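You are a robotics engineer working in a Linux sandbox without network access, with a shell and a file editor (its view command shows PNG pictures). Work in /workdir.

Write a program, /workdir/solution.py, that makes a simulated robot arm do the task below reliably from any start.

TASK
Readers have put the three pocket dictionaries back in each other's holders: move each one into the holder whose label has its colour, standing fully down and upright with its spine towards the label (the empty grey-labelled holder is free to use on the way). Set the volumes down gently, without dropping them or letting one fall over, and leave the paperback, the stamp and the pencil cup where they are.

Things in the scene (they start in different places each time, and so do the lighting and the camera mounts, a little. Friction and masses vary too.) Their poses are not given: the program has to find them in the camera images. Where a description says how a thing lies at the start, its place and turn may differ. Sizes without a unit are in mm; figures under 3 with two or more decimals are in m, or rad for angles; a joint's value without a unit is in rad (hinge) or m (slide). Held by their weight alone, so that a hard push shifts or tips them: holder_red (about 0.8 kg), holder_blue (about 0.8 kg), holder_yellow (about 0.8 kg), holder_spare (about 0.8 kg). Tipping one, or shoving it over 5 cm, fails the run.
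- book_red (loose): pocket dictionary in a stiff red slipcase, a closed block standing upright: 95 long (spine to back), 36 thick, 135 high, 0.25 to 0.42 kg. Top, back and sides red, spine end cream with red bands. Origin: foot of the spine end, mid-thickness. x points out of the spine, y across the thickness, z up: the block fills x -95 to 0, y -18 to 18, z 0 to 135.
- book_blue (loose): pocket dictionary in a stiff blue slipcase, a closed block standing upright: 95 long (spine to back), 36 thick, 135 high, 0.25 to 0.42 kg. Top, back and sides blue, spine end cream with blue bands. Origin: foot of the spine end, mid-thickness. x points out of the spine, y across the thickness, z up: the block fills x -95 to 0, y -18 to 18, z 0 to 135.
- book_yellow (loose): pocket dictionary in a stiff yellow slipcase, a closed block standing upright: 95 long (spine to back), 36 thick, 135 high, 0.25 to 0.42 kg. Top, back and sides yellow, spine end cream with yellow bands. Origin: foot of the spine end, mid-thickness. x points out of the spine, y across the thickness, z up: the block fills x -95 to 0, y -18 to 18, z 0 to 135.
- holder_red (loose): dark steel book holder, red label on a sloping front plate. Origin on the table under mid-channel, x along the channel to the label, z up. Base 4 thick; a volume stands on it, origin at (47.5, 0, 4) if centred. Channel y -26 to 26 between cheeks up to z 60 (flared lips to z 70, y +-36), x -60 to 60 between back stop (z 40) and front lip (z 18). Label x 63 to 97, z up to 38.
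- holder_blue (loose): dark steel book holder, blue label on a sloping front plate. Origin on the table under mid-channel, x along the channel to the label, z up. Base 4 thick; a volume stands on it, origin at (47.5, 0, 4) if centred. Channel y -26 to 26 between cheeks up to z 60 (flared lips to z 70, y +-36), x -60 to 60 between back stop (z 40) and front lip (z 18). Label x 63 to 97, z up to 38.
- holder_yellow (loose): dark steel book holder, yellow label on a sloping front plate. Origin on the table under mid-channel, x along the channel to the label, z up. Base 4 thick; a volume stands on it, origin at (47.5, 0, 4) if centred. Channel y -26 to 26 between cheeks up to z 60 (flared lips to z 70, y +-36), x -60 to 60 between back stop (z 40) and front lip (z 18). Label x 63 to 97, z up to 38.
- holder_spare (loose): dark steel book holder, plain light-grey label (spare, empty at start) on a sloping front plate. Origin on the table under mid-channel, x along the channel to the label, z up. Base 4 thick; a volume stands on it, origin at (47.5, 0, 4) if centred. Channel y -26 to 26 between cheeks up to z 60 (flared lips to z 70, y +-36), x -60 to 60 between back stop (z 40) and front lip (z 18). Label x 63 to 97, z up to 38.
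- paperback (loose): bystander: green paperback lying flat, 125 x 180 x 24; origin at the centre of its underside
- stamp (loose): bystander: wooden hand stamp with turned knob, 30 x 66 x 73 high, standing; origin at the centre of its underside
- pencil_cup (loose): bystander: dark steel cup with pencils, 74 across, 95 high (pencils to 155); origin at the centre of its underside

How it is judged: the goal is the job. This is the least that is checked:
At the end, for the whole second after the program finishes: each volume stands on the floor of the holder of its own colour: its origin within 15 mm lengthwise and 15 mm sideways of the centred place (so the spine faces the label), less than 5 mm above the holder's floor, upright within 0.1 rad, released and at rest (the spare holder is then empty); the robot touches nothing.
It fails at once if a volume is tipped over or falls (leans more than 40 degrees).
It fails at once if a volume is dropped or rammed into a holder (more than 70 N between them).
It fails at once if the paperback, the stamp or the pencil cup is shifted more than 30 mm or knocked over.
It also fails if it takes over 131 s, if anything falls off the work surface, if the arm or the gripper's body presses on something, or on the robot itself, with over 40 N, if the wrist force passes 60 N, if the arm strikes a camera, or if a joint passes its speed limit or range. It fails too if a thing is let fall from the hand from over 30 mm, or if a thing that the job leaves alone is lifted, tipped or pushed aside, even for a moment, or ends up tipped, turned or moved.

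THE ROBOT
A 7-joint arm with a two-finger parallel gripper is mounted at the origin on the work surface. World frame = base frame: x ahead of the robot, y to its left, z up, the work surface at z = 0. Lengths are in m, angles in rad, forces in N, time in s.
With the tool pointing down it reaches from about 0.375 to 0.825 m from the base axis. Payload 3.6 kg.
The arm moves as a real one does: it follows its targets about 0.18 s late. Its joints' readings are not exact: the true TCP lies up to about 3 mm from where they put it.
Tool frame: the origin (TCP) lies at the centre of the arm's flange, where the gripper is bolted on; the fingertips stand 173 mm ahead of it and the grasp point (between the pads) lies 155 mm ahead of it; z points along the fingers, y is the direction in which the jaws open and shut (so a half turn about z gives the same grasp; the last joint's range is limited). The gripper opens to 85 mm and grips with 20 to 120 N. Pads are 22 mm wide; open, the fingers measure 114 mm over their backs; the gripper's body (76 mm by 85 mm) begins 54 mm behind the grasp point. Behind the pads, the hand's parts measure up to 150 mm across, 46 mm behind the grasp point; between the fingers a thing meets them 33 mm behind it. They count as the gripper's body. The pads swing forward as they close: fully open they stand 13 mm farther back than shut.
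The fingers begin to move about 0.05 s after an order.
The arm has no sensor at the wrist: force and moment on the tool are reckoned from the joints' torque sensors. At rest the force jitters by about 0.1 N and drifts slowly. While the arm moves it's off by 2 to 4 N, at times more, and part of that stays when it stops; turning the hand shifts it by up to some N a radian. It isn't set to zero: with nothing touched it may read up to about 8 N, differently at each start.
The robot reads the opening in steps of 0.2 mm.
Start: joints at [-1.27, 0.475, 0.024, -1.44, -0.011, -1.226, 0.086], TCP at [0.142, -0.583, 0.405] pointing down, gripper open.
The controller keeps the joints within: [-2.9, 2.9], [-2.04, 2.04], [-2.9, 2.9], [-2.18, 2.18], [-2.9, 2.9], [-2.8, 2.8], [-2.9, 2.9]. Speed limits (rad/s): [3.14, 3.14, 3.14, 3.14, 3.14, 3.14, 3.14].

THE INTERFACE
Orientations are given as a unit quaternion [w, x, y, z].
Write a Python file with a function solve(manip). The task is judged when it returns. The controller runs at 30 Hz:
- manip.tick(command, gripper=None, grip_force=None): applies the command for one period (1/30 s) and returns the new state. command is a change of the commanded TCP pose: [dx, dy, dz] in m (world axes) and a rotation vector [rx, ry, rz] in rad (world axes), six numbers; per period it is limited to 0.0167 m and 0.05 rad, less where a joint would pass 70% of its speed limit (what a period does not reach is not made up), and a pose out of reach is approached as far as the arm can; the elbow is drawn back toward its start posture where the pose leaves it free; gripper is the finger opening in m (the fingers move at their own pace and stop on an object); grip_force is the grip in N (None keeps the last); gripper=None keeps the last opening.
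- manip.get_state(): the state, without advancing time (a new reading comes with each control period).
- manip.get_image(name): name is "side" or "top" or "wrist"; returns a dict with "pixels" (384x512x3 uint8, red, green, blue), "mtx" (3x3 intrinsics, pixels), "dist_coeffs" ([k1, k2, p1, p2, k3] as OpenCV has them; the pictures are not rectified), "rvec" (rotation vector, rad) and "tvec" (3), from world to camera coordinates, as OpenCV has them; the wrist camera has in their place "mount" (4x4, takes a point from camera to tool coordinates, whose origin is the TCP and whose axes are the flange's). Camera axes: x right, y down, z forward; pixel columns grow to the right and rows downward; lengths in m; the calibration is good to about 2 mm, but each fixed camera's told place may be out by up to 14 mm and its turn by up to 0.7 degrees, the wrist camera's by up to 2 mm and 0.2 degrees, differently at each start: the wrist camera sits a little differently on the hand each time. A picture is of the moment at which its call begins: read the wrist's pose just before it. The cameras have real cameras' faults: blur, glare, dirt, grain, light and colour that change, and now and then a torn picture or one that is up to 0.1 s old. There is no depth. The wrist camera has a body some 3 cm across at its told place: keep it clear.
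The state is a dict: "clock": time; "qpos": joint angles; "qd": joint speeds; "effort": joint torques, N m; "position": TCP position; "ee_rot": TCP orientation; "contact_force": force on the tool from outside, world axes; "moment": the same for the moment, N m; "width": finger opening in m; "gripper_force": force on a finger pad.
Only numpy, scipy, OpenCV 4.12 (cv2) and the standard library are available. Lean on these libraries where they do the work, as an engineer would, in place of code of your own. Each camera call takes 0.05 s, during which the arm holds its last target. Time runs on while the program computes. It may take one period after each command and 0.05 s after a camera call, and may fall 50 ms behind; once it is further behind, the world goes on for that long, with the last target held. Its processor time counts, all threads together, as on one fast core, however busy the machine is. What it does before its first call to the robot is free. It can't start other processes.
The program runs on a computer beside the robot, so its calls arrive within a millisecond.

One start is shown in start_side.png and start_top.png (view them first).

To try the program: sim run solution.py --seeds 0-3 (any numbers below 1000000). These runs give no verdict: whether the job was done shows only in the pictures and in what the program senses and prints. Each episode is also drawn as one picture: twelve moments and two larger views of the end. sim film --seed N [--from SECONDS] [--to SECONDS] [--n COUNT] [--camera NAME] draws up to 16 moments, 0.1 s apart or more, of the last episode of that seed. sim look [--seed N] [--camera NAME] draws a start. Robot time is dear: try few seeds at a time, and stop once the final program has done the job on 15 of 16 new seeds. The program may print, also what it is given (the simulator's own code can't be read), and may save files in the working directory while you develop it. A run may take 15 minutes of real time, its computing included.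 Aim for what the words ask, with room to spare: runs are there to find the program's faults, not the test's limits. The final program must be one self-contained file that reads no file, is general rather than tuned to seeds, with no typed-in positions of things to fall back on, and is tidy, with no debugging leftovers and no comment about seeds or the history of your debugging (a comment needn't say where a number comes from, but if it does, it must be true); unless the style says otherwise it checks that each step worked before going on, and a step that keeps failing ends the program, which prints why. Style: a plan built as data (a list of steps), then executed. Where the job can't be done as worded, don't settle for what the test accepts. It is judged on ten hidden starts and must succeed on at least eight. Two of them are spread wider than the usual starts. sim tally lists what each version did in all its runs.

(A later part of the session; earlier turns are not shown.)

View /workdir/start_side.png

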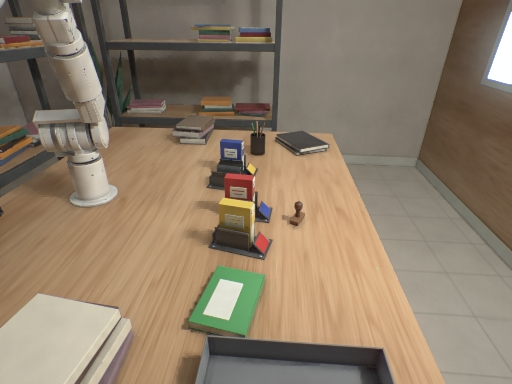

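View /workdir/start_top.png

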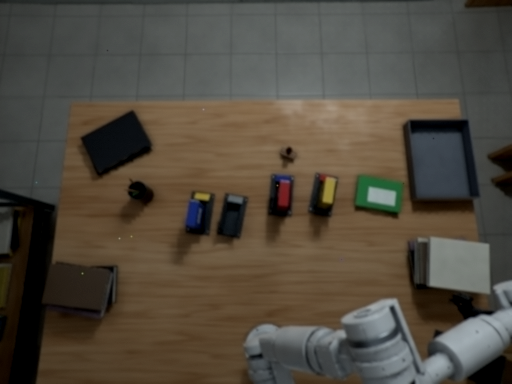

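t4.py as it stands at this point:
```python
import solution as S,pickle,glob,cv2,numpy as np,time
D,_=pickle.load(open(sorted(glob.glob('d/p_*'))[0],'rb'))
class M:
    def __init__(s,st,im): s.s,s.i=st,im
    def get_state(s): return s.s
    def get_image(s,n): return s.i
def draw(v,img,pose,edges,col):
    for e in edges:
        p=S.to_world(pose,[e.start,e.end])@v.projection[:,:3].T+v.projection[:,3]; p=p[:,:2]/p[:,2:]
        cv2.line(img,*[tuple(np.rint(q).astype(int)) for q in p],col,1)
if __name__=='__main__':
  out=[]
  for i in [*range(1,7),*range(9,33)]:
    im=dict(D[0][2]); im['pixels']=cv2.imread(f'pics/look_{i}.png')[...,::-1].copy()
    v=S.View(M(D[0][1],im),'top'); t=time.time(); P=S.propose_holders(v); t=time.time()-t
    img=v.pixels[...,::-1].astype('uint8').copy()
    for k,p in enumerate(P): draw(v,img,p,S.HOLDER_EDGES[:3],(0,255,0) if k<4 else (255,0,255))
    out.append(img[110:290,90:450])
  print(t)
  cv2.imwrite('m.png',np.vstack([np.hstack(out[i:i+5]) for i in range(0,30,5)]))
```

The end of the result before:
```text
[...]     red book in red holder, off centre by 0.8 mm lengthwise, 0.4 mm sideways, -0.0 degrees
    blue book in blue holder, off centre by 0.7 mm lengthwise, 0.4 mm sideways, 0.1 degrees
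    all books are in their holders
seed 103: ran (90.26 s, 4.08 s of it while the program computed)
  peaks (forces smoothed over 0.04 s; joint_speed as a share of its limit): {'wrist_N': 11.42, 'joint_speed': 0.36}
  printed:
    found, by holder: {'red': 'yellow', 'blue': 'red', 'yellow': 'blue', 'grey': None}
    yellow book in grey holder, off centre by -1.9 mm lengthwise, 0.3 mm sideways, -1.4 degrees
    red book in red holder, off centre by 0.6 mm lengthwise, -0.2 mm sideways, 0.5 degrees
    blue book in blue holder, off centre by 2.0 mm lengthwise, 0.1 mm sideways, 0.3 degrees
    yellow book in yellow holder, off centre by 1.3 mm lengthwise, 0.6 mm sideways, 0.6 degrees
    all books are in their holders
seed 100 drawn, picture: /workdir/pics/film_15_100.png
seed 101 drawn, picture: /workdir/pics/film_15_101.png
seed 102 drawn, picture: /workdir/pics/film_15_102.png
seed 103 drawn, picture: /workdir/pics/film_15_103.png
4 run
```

```bash
cd /workdir; sim run solution.py --seeds 104-109 | grep -v drawn
```

```text
seed 104: ran (88.91 s, 4.19 s of it while the program computed)
  peaks (forces smoothed over 0.04 s; joint_speed as a share of its limit): {'wrist_N': 8.19, 'joint_speed': 0.32}
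  printed:
    found, by holder: {'grey': None, 'red': 'yellow', 'yellow': 'blue', 'blue': 'red'}
    yellow book in grey holder, off centre by 0.8 mm lengthwise, 0.4 mm sideways, 0.5 degrees
    red book in red holder, off centre by 0.8 mm lengthwise, 1.1 mm sideways, -0.0 degrees
    blue book in blue holder, off centre by -0.2 mm lengthwise, 0.3 mm sideways, -0.1 degrees
    yellow book in yellow holder, off centre by -1.4 mm lengthwise, -0.1 mm sideways, 0.5 degrees
    all books are in their holders
seed 105: ran (89.88 s, 4.83 s of it while the program computed)
  peaks (forces smoothed over 0.04 s; joint_speed as a share of its limit): {'wrist_N': 10.73, 'joint_speed': 0.32}
  printed:
    found, by holder: {'blue': 'red', 'grey': None, 'yellow': 'blue', 'red': 'yellow'}
    red book in grey holder, off centre by -0.3 mm lengthwise, -0.2 mm sideways, -0.3 degrees
    blue book in blue holder, off centre by 0.9 mm lengthwise, -0.6 mm sideways, -0.1 degrees
    yellow book in yellow holder, off centre by 0.9 mm lengthwise, -0.0 mm sideways, 0.2 degrees
    red book in red holder, off centre by -0.2 mm lengthwise, -0.1 mm sideways, -0.0 degrees
    all books are in their holders
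seed 106: ran (93.56 s, 5.14 s of it while the program computed)
  peaks (forces smoothed over 0.04 s; joint_speed as a share of its limit): {'wrist_N': 9.29, 'joint_speed': 0.42}
  printed:
    found, by holder: {'red': 'yellow', 'yellow': 'blue', 'blue': 'red', 'grey': None}
    yellow book in grey holder, off centre by -0.1 mm lengthwise, -0.1 mm sideways, -0.0 degrees
    red book in red holder, off centre by 1.2 mm lengthwise, 1.2 mm sideways, 0.1 degrees
    blue book in blue holder, off centre by 0.4 mm lengthwise, 0.1 mm sideways, 0.1 degrees
    yellow book in yellow holder, off centre by 0.0 mm lengthwise, 0.8 mm sideways, -0.0 degrees
    all books are in their holders
seed 107: ran (92.57 s, 4.39 s of it while the program computed)
  peaks (forces smoothed over 0.04 s; joint_speed as a share of its limit): {'wrist_N': 8.13, 'joint_speed': 0.55}
  printed:
    found, by holder: {'blue': 'red', 'yellow': 'blue', 'grey': None, 'red': 'yellow'}
    red book in grey holder, off centre by -1.4 mm lengthwise, 0.8 mm sideways, 0.1 degrees
    blue book in blue holder, off centre by 0.7 mm lengthwise, 0.6 mm sideways, 0.2 degrees
    yellow book in yellow holder, off centre by 0.8 mm lengthwise, 0.5 mm sideways, 0.2 degrees
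    red book in red holder, off centre by -0.9 mm lengthwise, -0.2 mm sideways, 0.1 degrees
    all books are in their holders
seed 108: ran (91.25 s, 4.0 s of it while the program computed)
  peaks (forces smoothed over 0.04 s; joint_speed as a share of its limit): {'wrist_N': 11.43, 'joint_speed': 0.39}
  printed:
    found, by holder: {'red': 'yellow', 'blue': 'red', 'yellow': 'blue', 'grey': None}
    yellow book in grey holder, off centre by -1.1 mm lengthwise, 0.0 mm sideways, 0.0 degrees
    red book in red holder, off centre by -0.4 mm lengthwise, 0.2 mm sideways, 0.0 degrees
    blue book in blue holder, off centre by 1.8 mm lengthwise, 0.4 mm sideways, -0.0 degrees
    yellow book in yellow holder, off centre by 0.8 mm lengthwise, 1.4 mm sideways, -0.1 degrees
    all books are in their holders
seed 109: ran (90.09 s, 4.01 s of it while the program computed)
  peaks (forces smoothed over 0.04 s; joint_speed as a share of its limit): {'wrist_N': 7.22, 'joint_speed': 0.27}
  printed:
    found, by holder: {'blue': 'red', 'red': 'yellow', 'grey': None, 'yellow': 'blue'}
    red book in grey holder, off centre by -1.2 mm lengthwise, -1.0 mm sideways, -0.2 degrees
    blue book in blue holder, off centre by 1.5 mm lengthwise, -0.6 mm sideways, 0.0 degrees
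    yellow book in yellow holder, off centre by -0.5 mm lengthwise, -0.8 mm sideways, 0.0 degrees
    red book in red holder, off centre by 0.5 mm lengthwise, -0.2 mm sideways, 0.2 degrees
    all books are in their holders
6 run
```

```bash
cd /workdir; sim run solution.py --seeds 110-115 | grep -v drawn; python3 -c "
import cv2,glob,numpy as np
im=[cv2.imread(glob.glob(f'pics/film_*_{s}.png')[0]) for s in range(100,116)]
o=[np.hstack([cv2.resize(i[675:,:600],(400,300)),cv2.resize(i[760:1040,690:1110],(450,300))]) for i in im]
for k in (0,1): cv2.imwrite(f'e{k}.png',np.vstack([np.hstack(o[j:j+2]) for j in range(8*k,8*k+8,2)]))"; sim tally
```

View /workdir/e0.png

View /workdir/e1.png

```text
seed 110: ran (90.23 s, 4.22 s of it while the program computed)
  peaks (forces smoothed over 0.04 s; joint_speed as a share of its limit): {'wrist_N': 10.24, 'joint_speed': 0.31}
  printed:
    found, by holder: {'grey': None, 'blue': 'red', 'red': 'yellow', 'yellow': 'blue'}
    red book in grey holder, off centre by -0.0 mm lengthwise, 0.2 mm sideways, 0.2 degrees
    blue book in blue holder, off centre by 1.1 mm lengthwise, 1.1 mm sideways, 0.0 degrees
    yellow book in yellow holder, off centre by 0.1 mm lengthwise, 0.4 mm sideways, -0.3 degrees
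    red book in red holder, off centre by -0.8 mm lengthwise, 0.5 mm sideways, -0.2 degrees
    all books are in their holders
seed 111: ran (85.83 s, 4.15 s of it while the program computed)
  peaks (forces smoothed over 0.04 s; joint_speed as a share of its limit): {'wrist_N': 11.96, 'joint_speed': 0.57}
  printed:
    found, by holder: {'grey': None, 'yellow': 'blue', 'red': 'yellow', 'blue': 'red'}
    blue book in grey holder, off centre by 0.4 mm lengthwise, 0.8 mm sideways, 0.2 degrees
    yellow book in yellow holder, off centre by 0.7 mm lengthwise, -0.2 mm sideways, 0.5 degrees
    red book in red holder, off centre by 0.8 mm lengthwise, 0.3 mm sideways, 0.0 degrees
    blue book in blue holder, off centre by -1.8 mm lengthwise, 0.4 mm sideways, -0.1 degrees
    all books are in their holders
seed 112: ran (90.36 s, 4.84 s of it while the program computed)
  peaks (forces smoothed over 0.04 s; joint_speed as a share of its limit): {'wrist_N': 10.94, 'joint_speed': 0.54}
  printed:
    found, by holder: {'yellow': 'blue', 'red': 'yellow', 'blue': 'red', 'grey': None}
    blue book in grey holder, off centre by -1.6 mm lengthwise, -0.1 mm sideways, -0.1 degrees
    yellow book in yellow holder, off centre by 1.4 mm lengthwise, -0.1 mm sideways, 0.1 degrees
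    red book in red holder, off centre by 0.7 mm lengthwise, 0.3 mm sideways, -0.0 degrees
    blue book in blue holder, off centre by 0.9 mm lengthwise, 0.5 mm sideways, 0.3 degrees
    all books are in their holders
seed 113: ran (93.37 s, 4.56 s of it while the program computed)
  peaks (forces smoothed over 0.04 s; joint_speed as a share of its limit): {'wrist_N': 8.97, 'joint_speed': 0.39}
  printed:
    found, by holder: {'red': 'yellow', 'grey': None, 'blue': 'red', 'yellow': 'blue'}
    yellow book in grey holder, off centre by -1.4 mm lengthwise, -0.0 mm sideways, 0.2 degrees
    red book in red holder, off centre by 2.0 mm lengthwise, 0.1 mm sideways, 0.3 degrees
    blue book in blue holder, off centre by 0.3 mm lengthwise, 0.1 mm sideways, 0.1 degrees
    yellow book in yellow holder, off centre by -0.2 mm lengthwise, 0.9 mm sideways, -0.8 degrees
    all books are in their holders
seed 114: ran (85.98 s, 3.9 s of it while the program computed)
  peaks (forces smoothed over 0.04 s; joint_speed as a share of its limit): {'wrist_N': 12.05, 'joint_speed': 0.38}
  printed:
    found, by holder: {'blue': 'red', 'red': 'yellow', 'yellow': 'blue', 'grey': None}
    red book in grey holder, off centre by -1.0 mm lengthwise, 0.5 mm sideways, 0.3 degrees
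    blue book in blue holder, off centre by 1.4 mm lengthwise, 0.6 mm sideways, 0.4 degrees
    yellow book in yellow holder, off centre by -0.8 mm lengthwise, 0.1 mm sideways, -0.3 degrees
    red book in red holder, off centre by 1.4 mm lengthwise, 0.7 mm sideways, 0.1 degrees
    all books are in their holders
seed 115: ran (38.39 s, 5.51 s of it while the program computed)
  peaks (forces smoothed over 0.04 s; joint_speed as a share of its limit): {'wrist_N': 3.91, 'joint_speed': 0.4}
  printed:
    stopped: only 3 of the holders were found
6 run
version 1, probe.py: 1 runs, on seeds 1; peak wrist force 0 N, highest fall 0 mm, largest shift of a thing to be left alone 0 mm
version 2, probe.py: 2 runs, on seeds 1-2; peak wrist force 3 N, highest fall 0 mm, largest shift of a thing to be left alone 0 mm
version 3, dev.py: 1 runs, on seeds 2; peak wrist force 1 N, highest fall 0 mm, largest shift of a thing to be left alone 0 mm
version 4, probe.py: 1 runs, on seeds 2; peak wrist force 2 N, highest fall 0 mm, largest shift of a thing to be left alone 0 mm
version 5, dev.py: 1 runs, on seeds 2; peak wrist force 10 N, highest fall 0 mm, largest shift of a thing to be left alone 0 mm
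version 6, dev.py: 3 runs, on seeds 11-12,24; peak wrist force 14 N, highest fall 0 mm, largest shift of a thing to be left alone 0 mm
version 7, dev.py: 1 runs, on seeds 3; peak wrist force 62 N, highest fall 0 mm, largest shift of a thing to be left alone 0 mm
version 8, dev.py: 1 runs, on seeds 3; peak wrist force 23 N, highest fall 0 mm, largest shift of a thing to be left alone 0 mm
version 9, solution.py as it stands: 16 runs, on seeds 100-115; peak wrist force 12 N, highest fall 0 mm, largest shift of a thing to be left alone 0 mm
```

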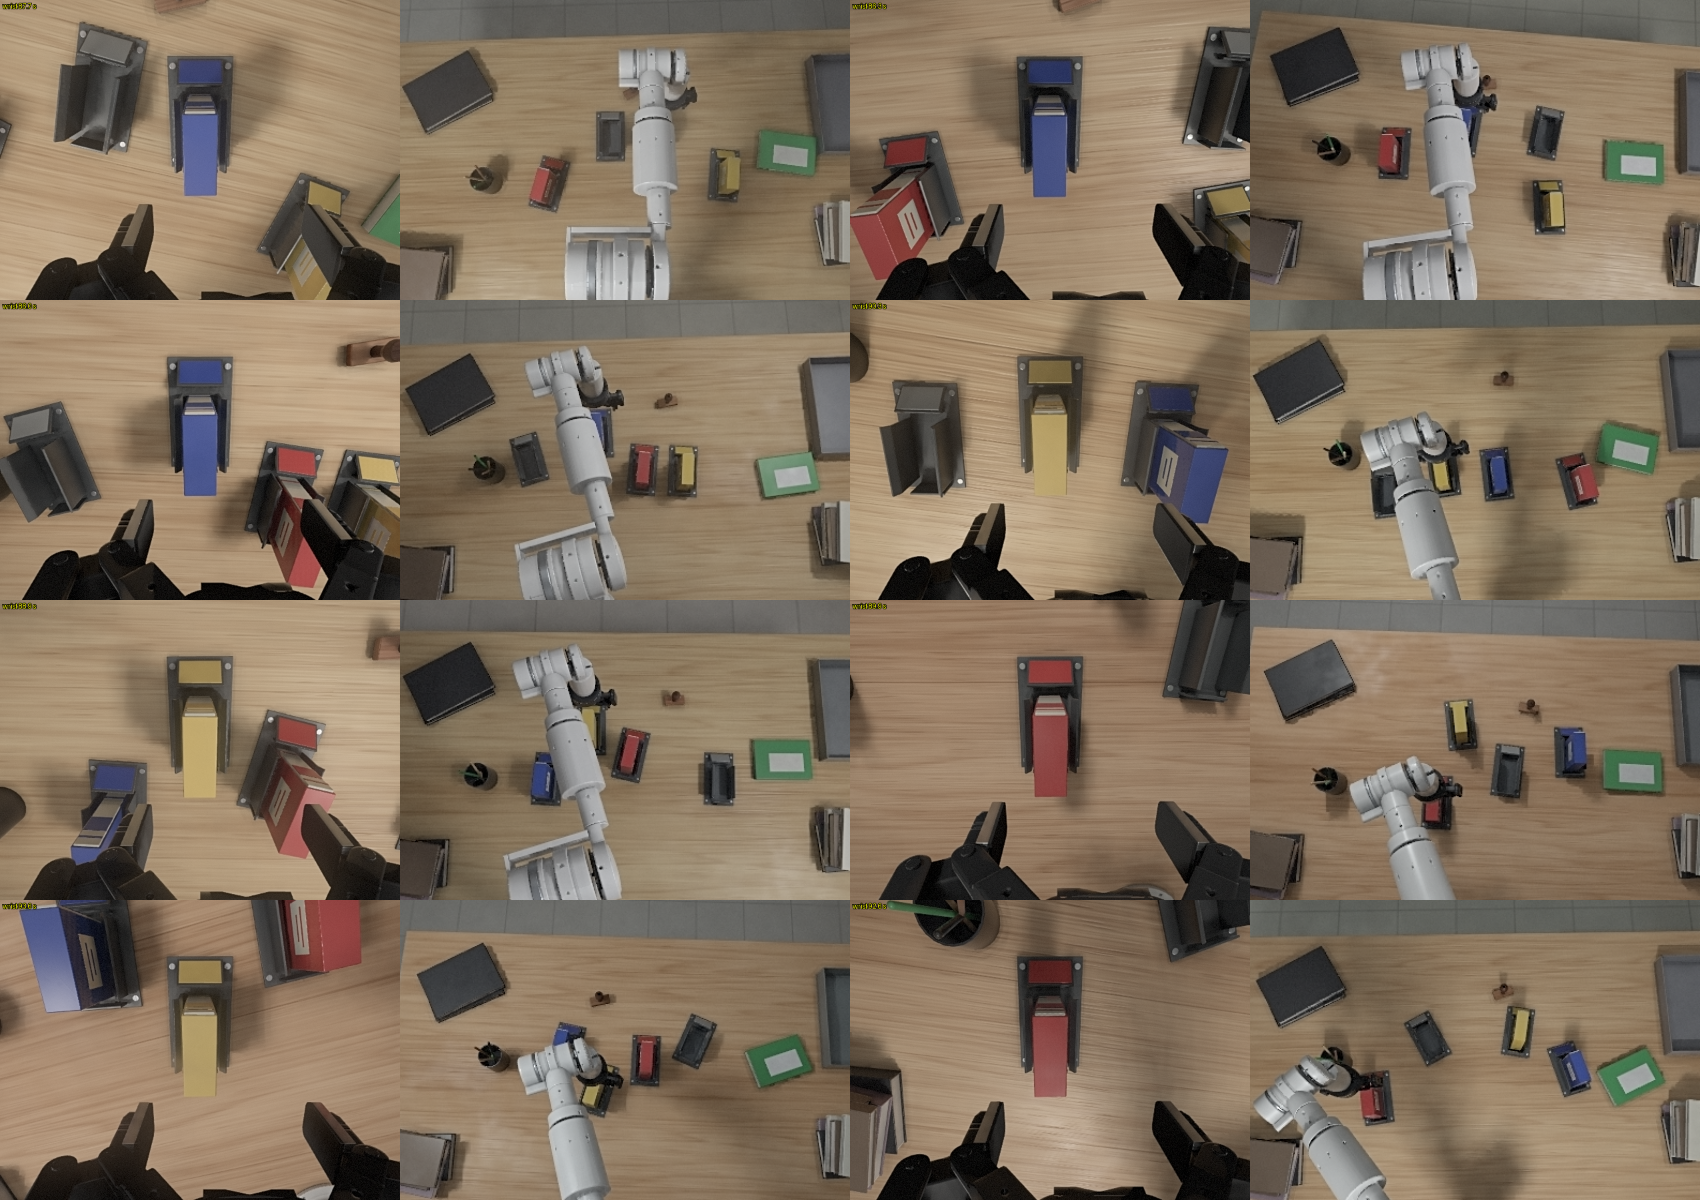

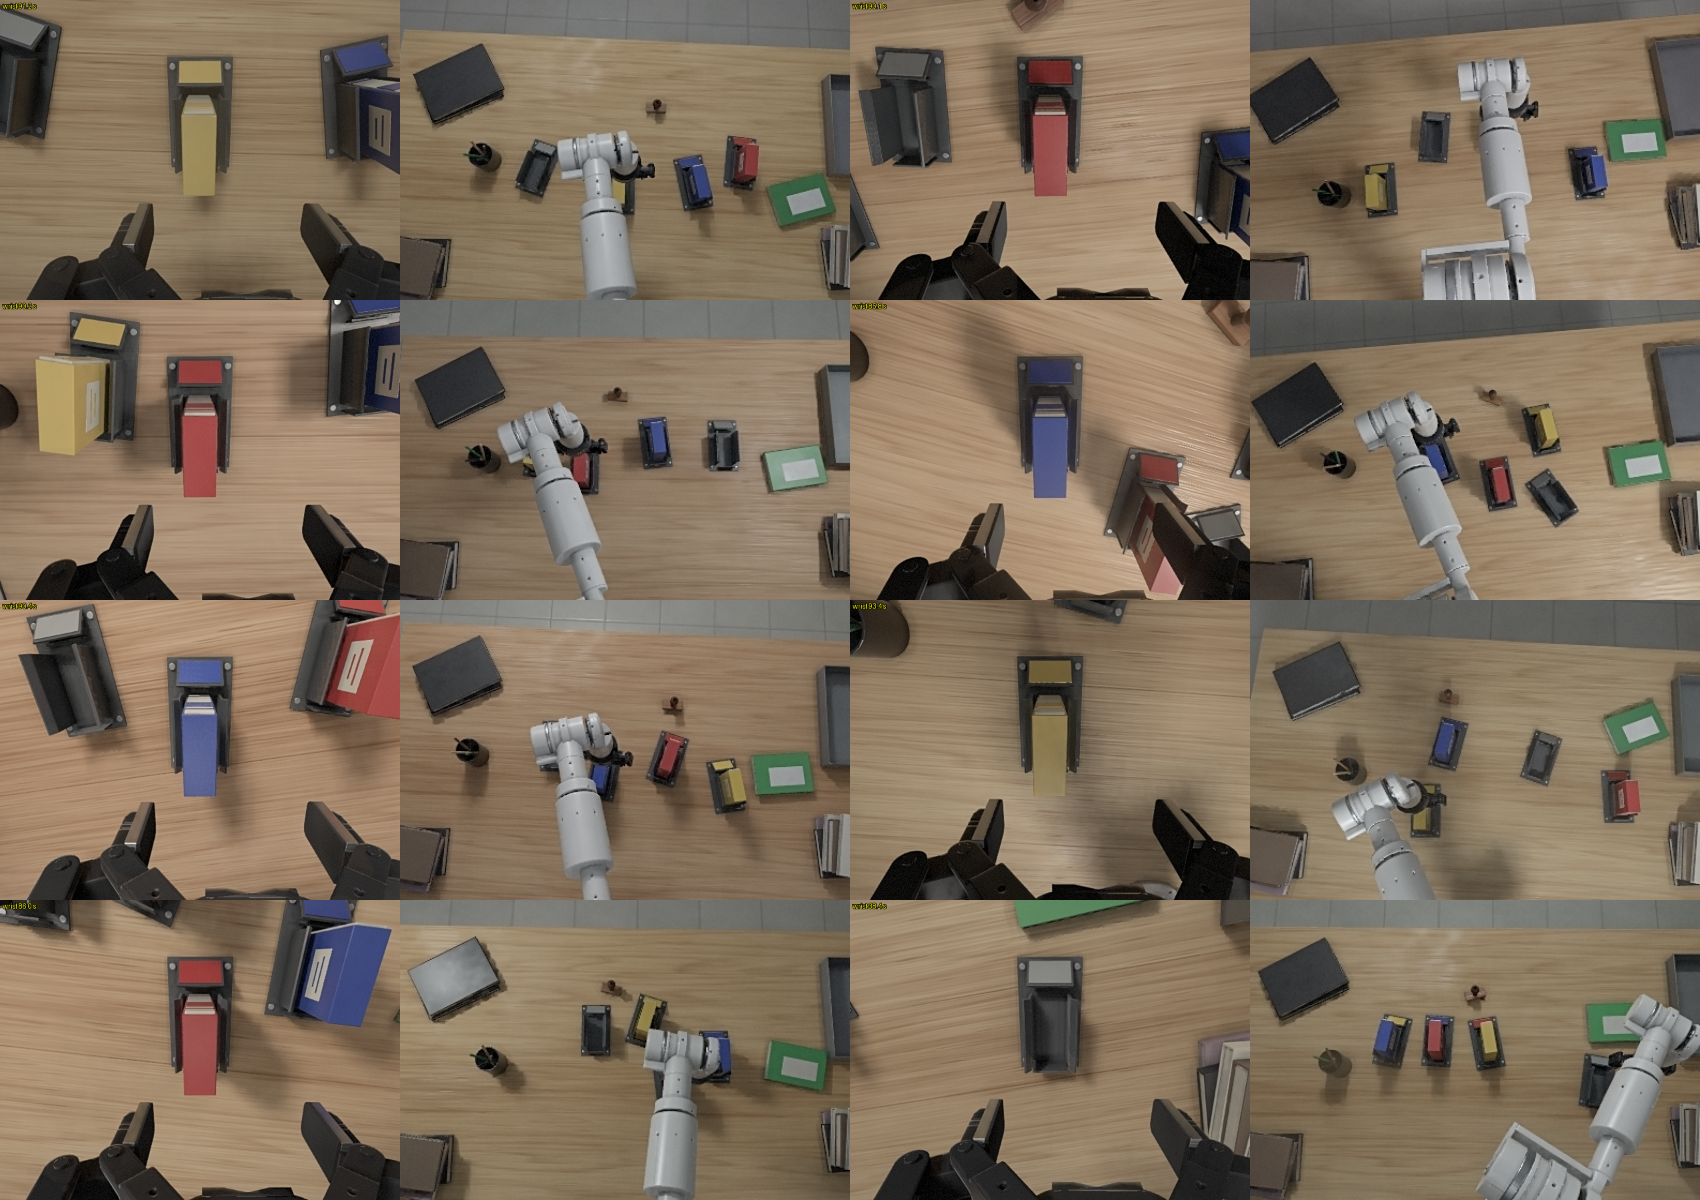

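```bash
cd /workdir; sim film --seed 115 --from 3 --to 38.3 --n 16 --camera wrist; sim look --seed 115 --camera top; sim look --seed 115 --camera wrist; cp $(ls -t pics/part_*115.png|head -1) m.png; python3 -c "
import cv2,glob,os,numpy as np
f=sorted(glob.glob('pics/look_*'),key=os.path.getmtime)[-2:];cv2.imwrite('m2.png',np.hstack([cv2.imread(x) for x in f]))"
```

View /workdir/m.png

View /workdir/m2.png

```text
picture: /workdir/pics/part_1_115.png
picture: /workdir/pics/look_33.png
picture: /workdir/pics/look_34.png
```

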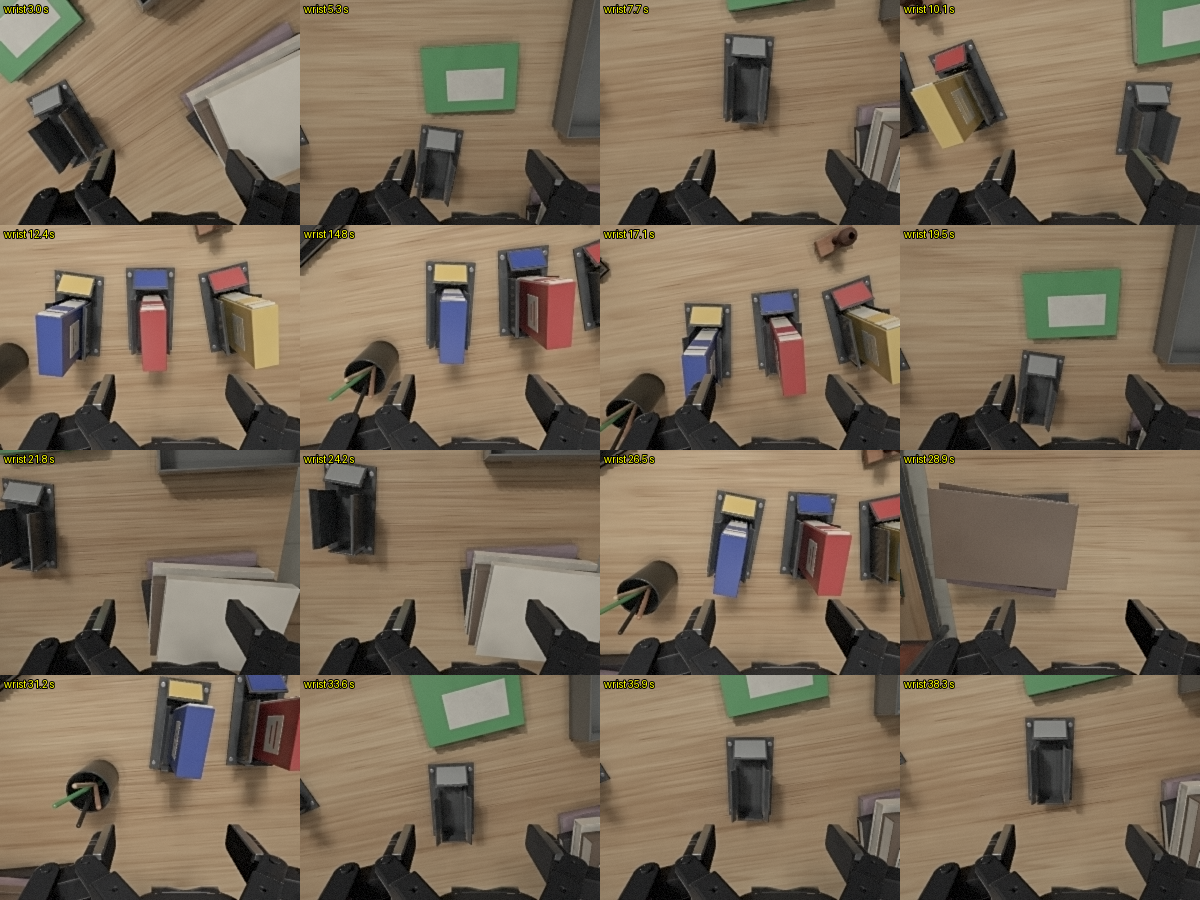

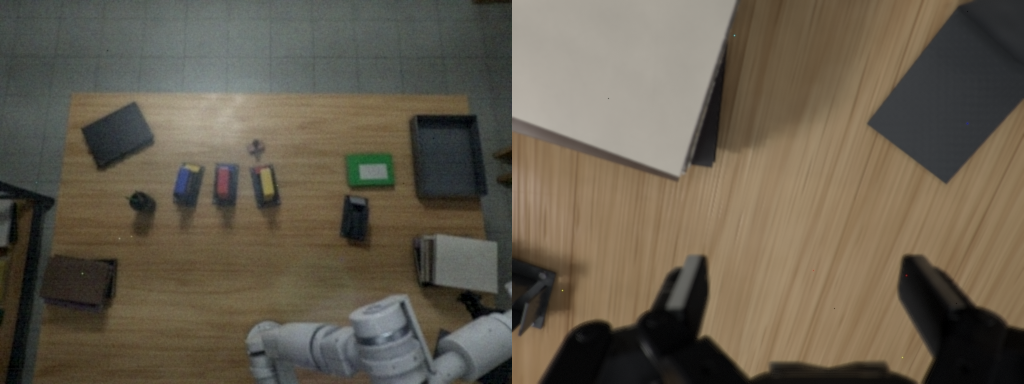

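```bash
cd /workdir; for s in $(seq 200 259); do sim look --seed $s --camera top >/dev/null; done; cat > t10.py <<'E'
from t4 import *
out=[]
for i in [33,*range(35,95)]:
    im=dict(D[0][2]); im['pixels']=cv2.imread(f'pics/look_{i}.png')[...,::-1].copy()
    v=S.View(M(D[0][1],im),'top'); P=S.propose_holders(v)
    img=v.pixels[...,::-1].astype('uint8').copy()
    for k,p in enumerate(P): draw(v,img,p,S.HOLDER_EDGES[:3],(0,255,0) if k<4 else (255,0,255))
    out.append(img[115:285,110:430])
cv2.imwrite('e2.png',out.pop(0))
for k in (0,1): cv2.imwrite(f'e{k}.png',np.vstack([np.hstack(out[i:i+5]) for i in range(30*k,30*k+30,5)]))
E
python3 t10.py
```

View /workdir/e0.png

View /workdir/e1.png

View /workdir/e2.png

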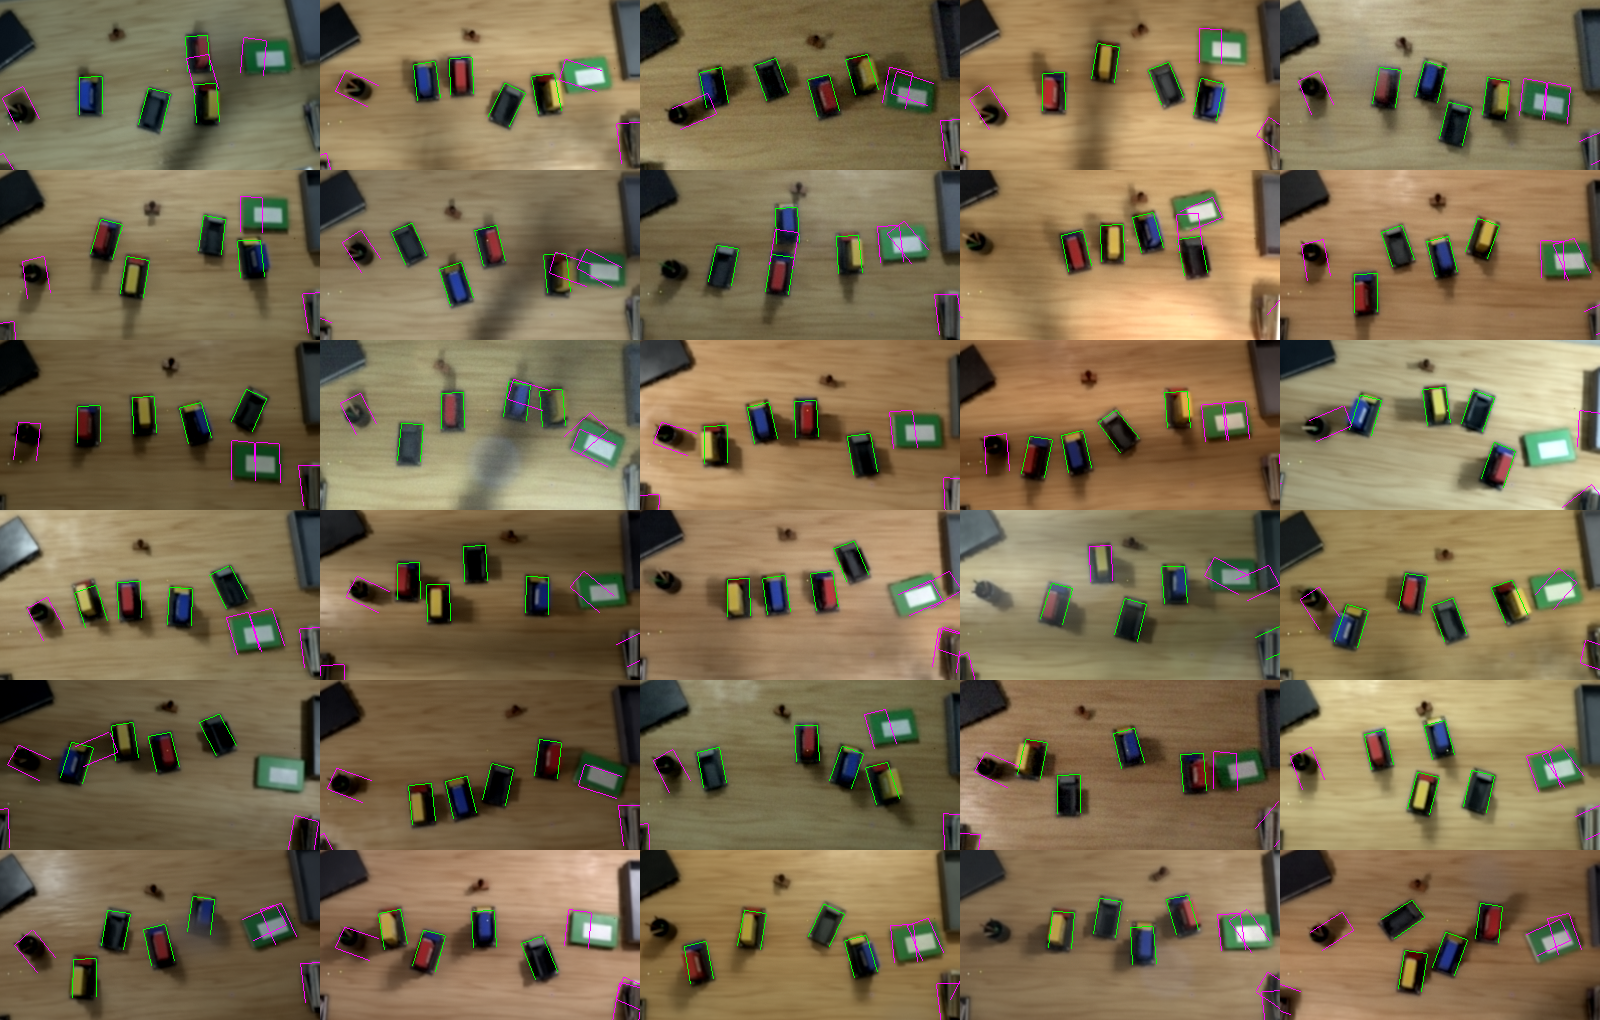

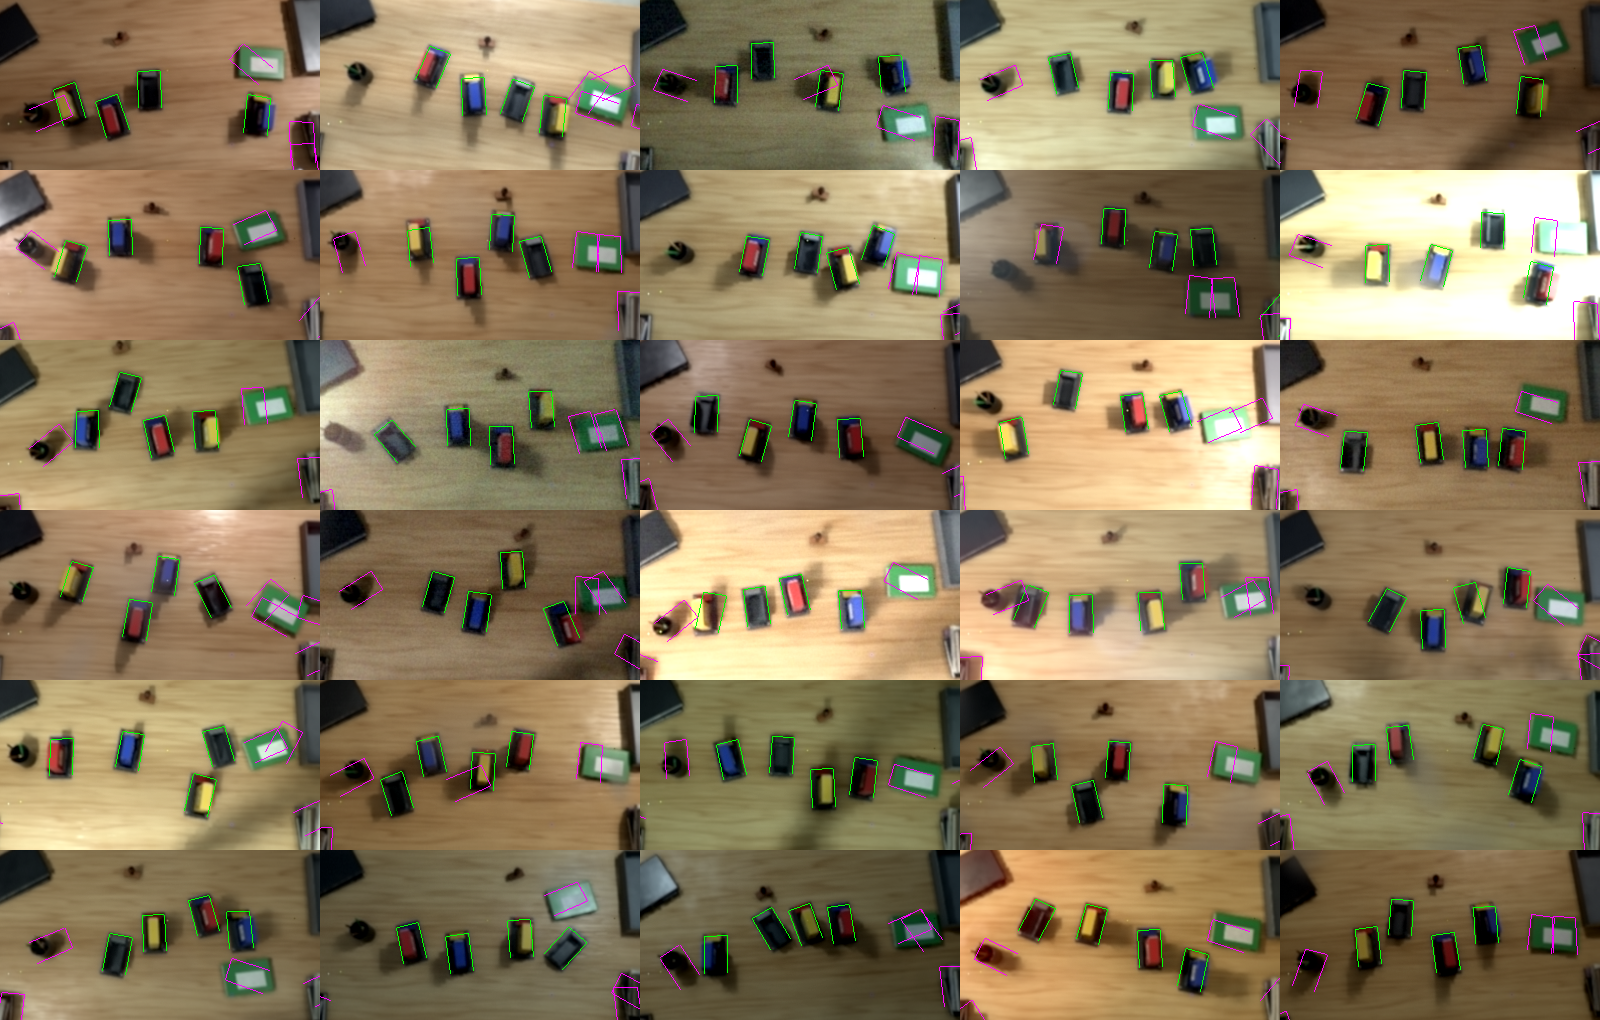

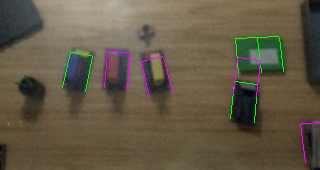

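```bash
cd /workdir; rm -rf d __pycache__ t.py t[0-9]*.py probe.py dev.py rec.txt inj.txt lg.py pl.py plot.py ortho.py show.py m.png m2.png e[012].png; ls; sim tally | tail -1
```

```text
pics
solution.py
start_side.png
start_top.png
version 9, solution.py as it stands: 16 runs, on seeds 100-115; peak wrist force 12 N, highest fall 0 mm, largest shift of a thing to be left alone 0 mm
```

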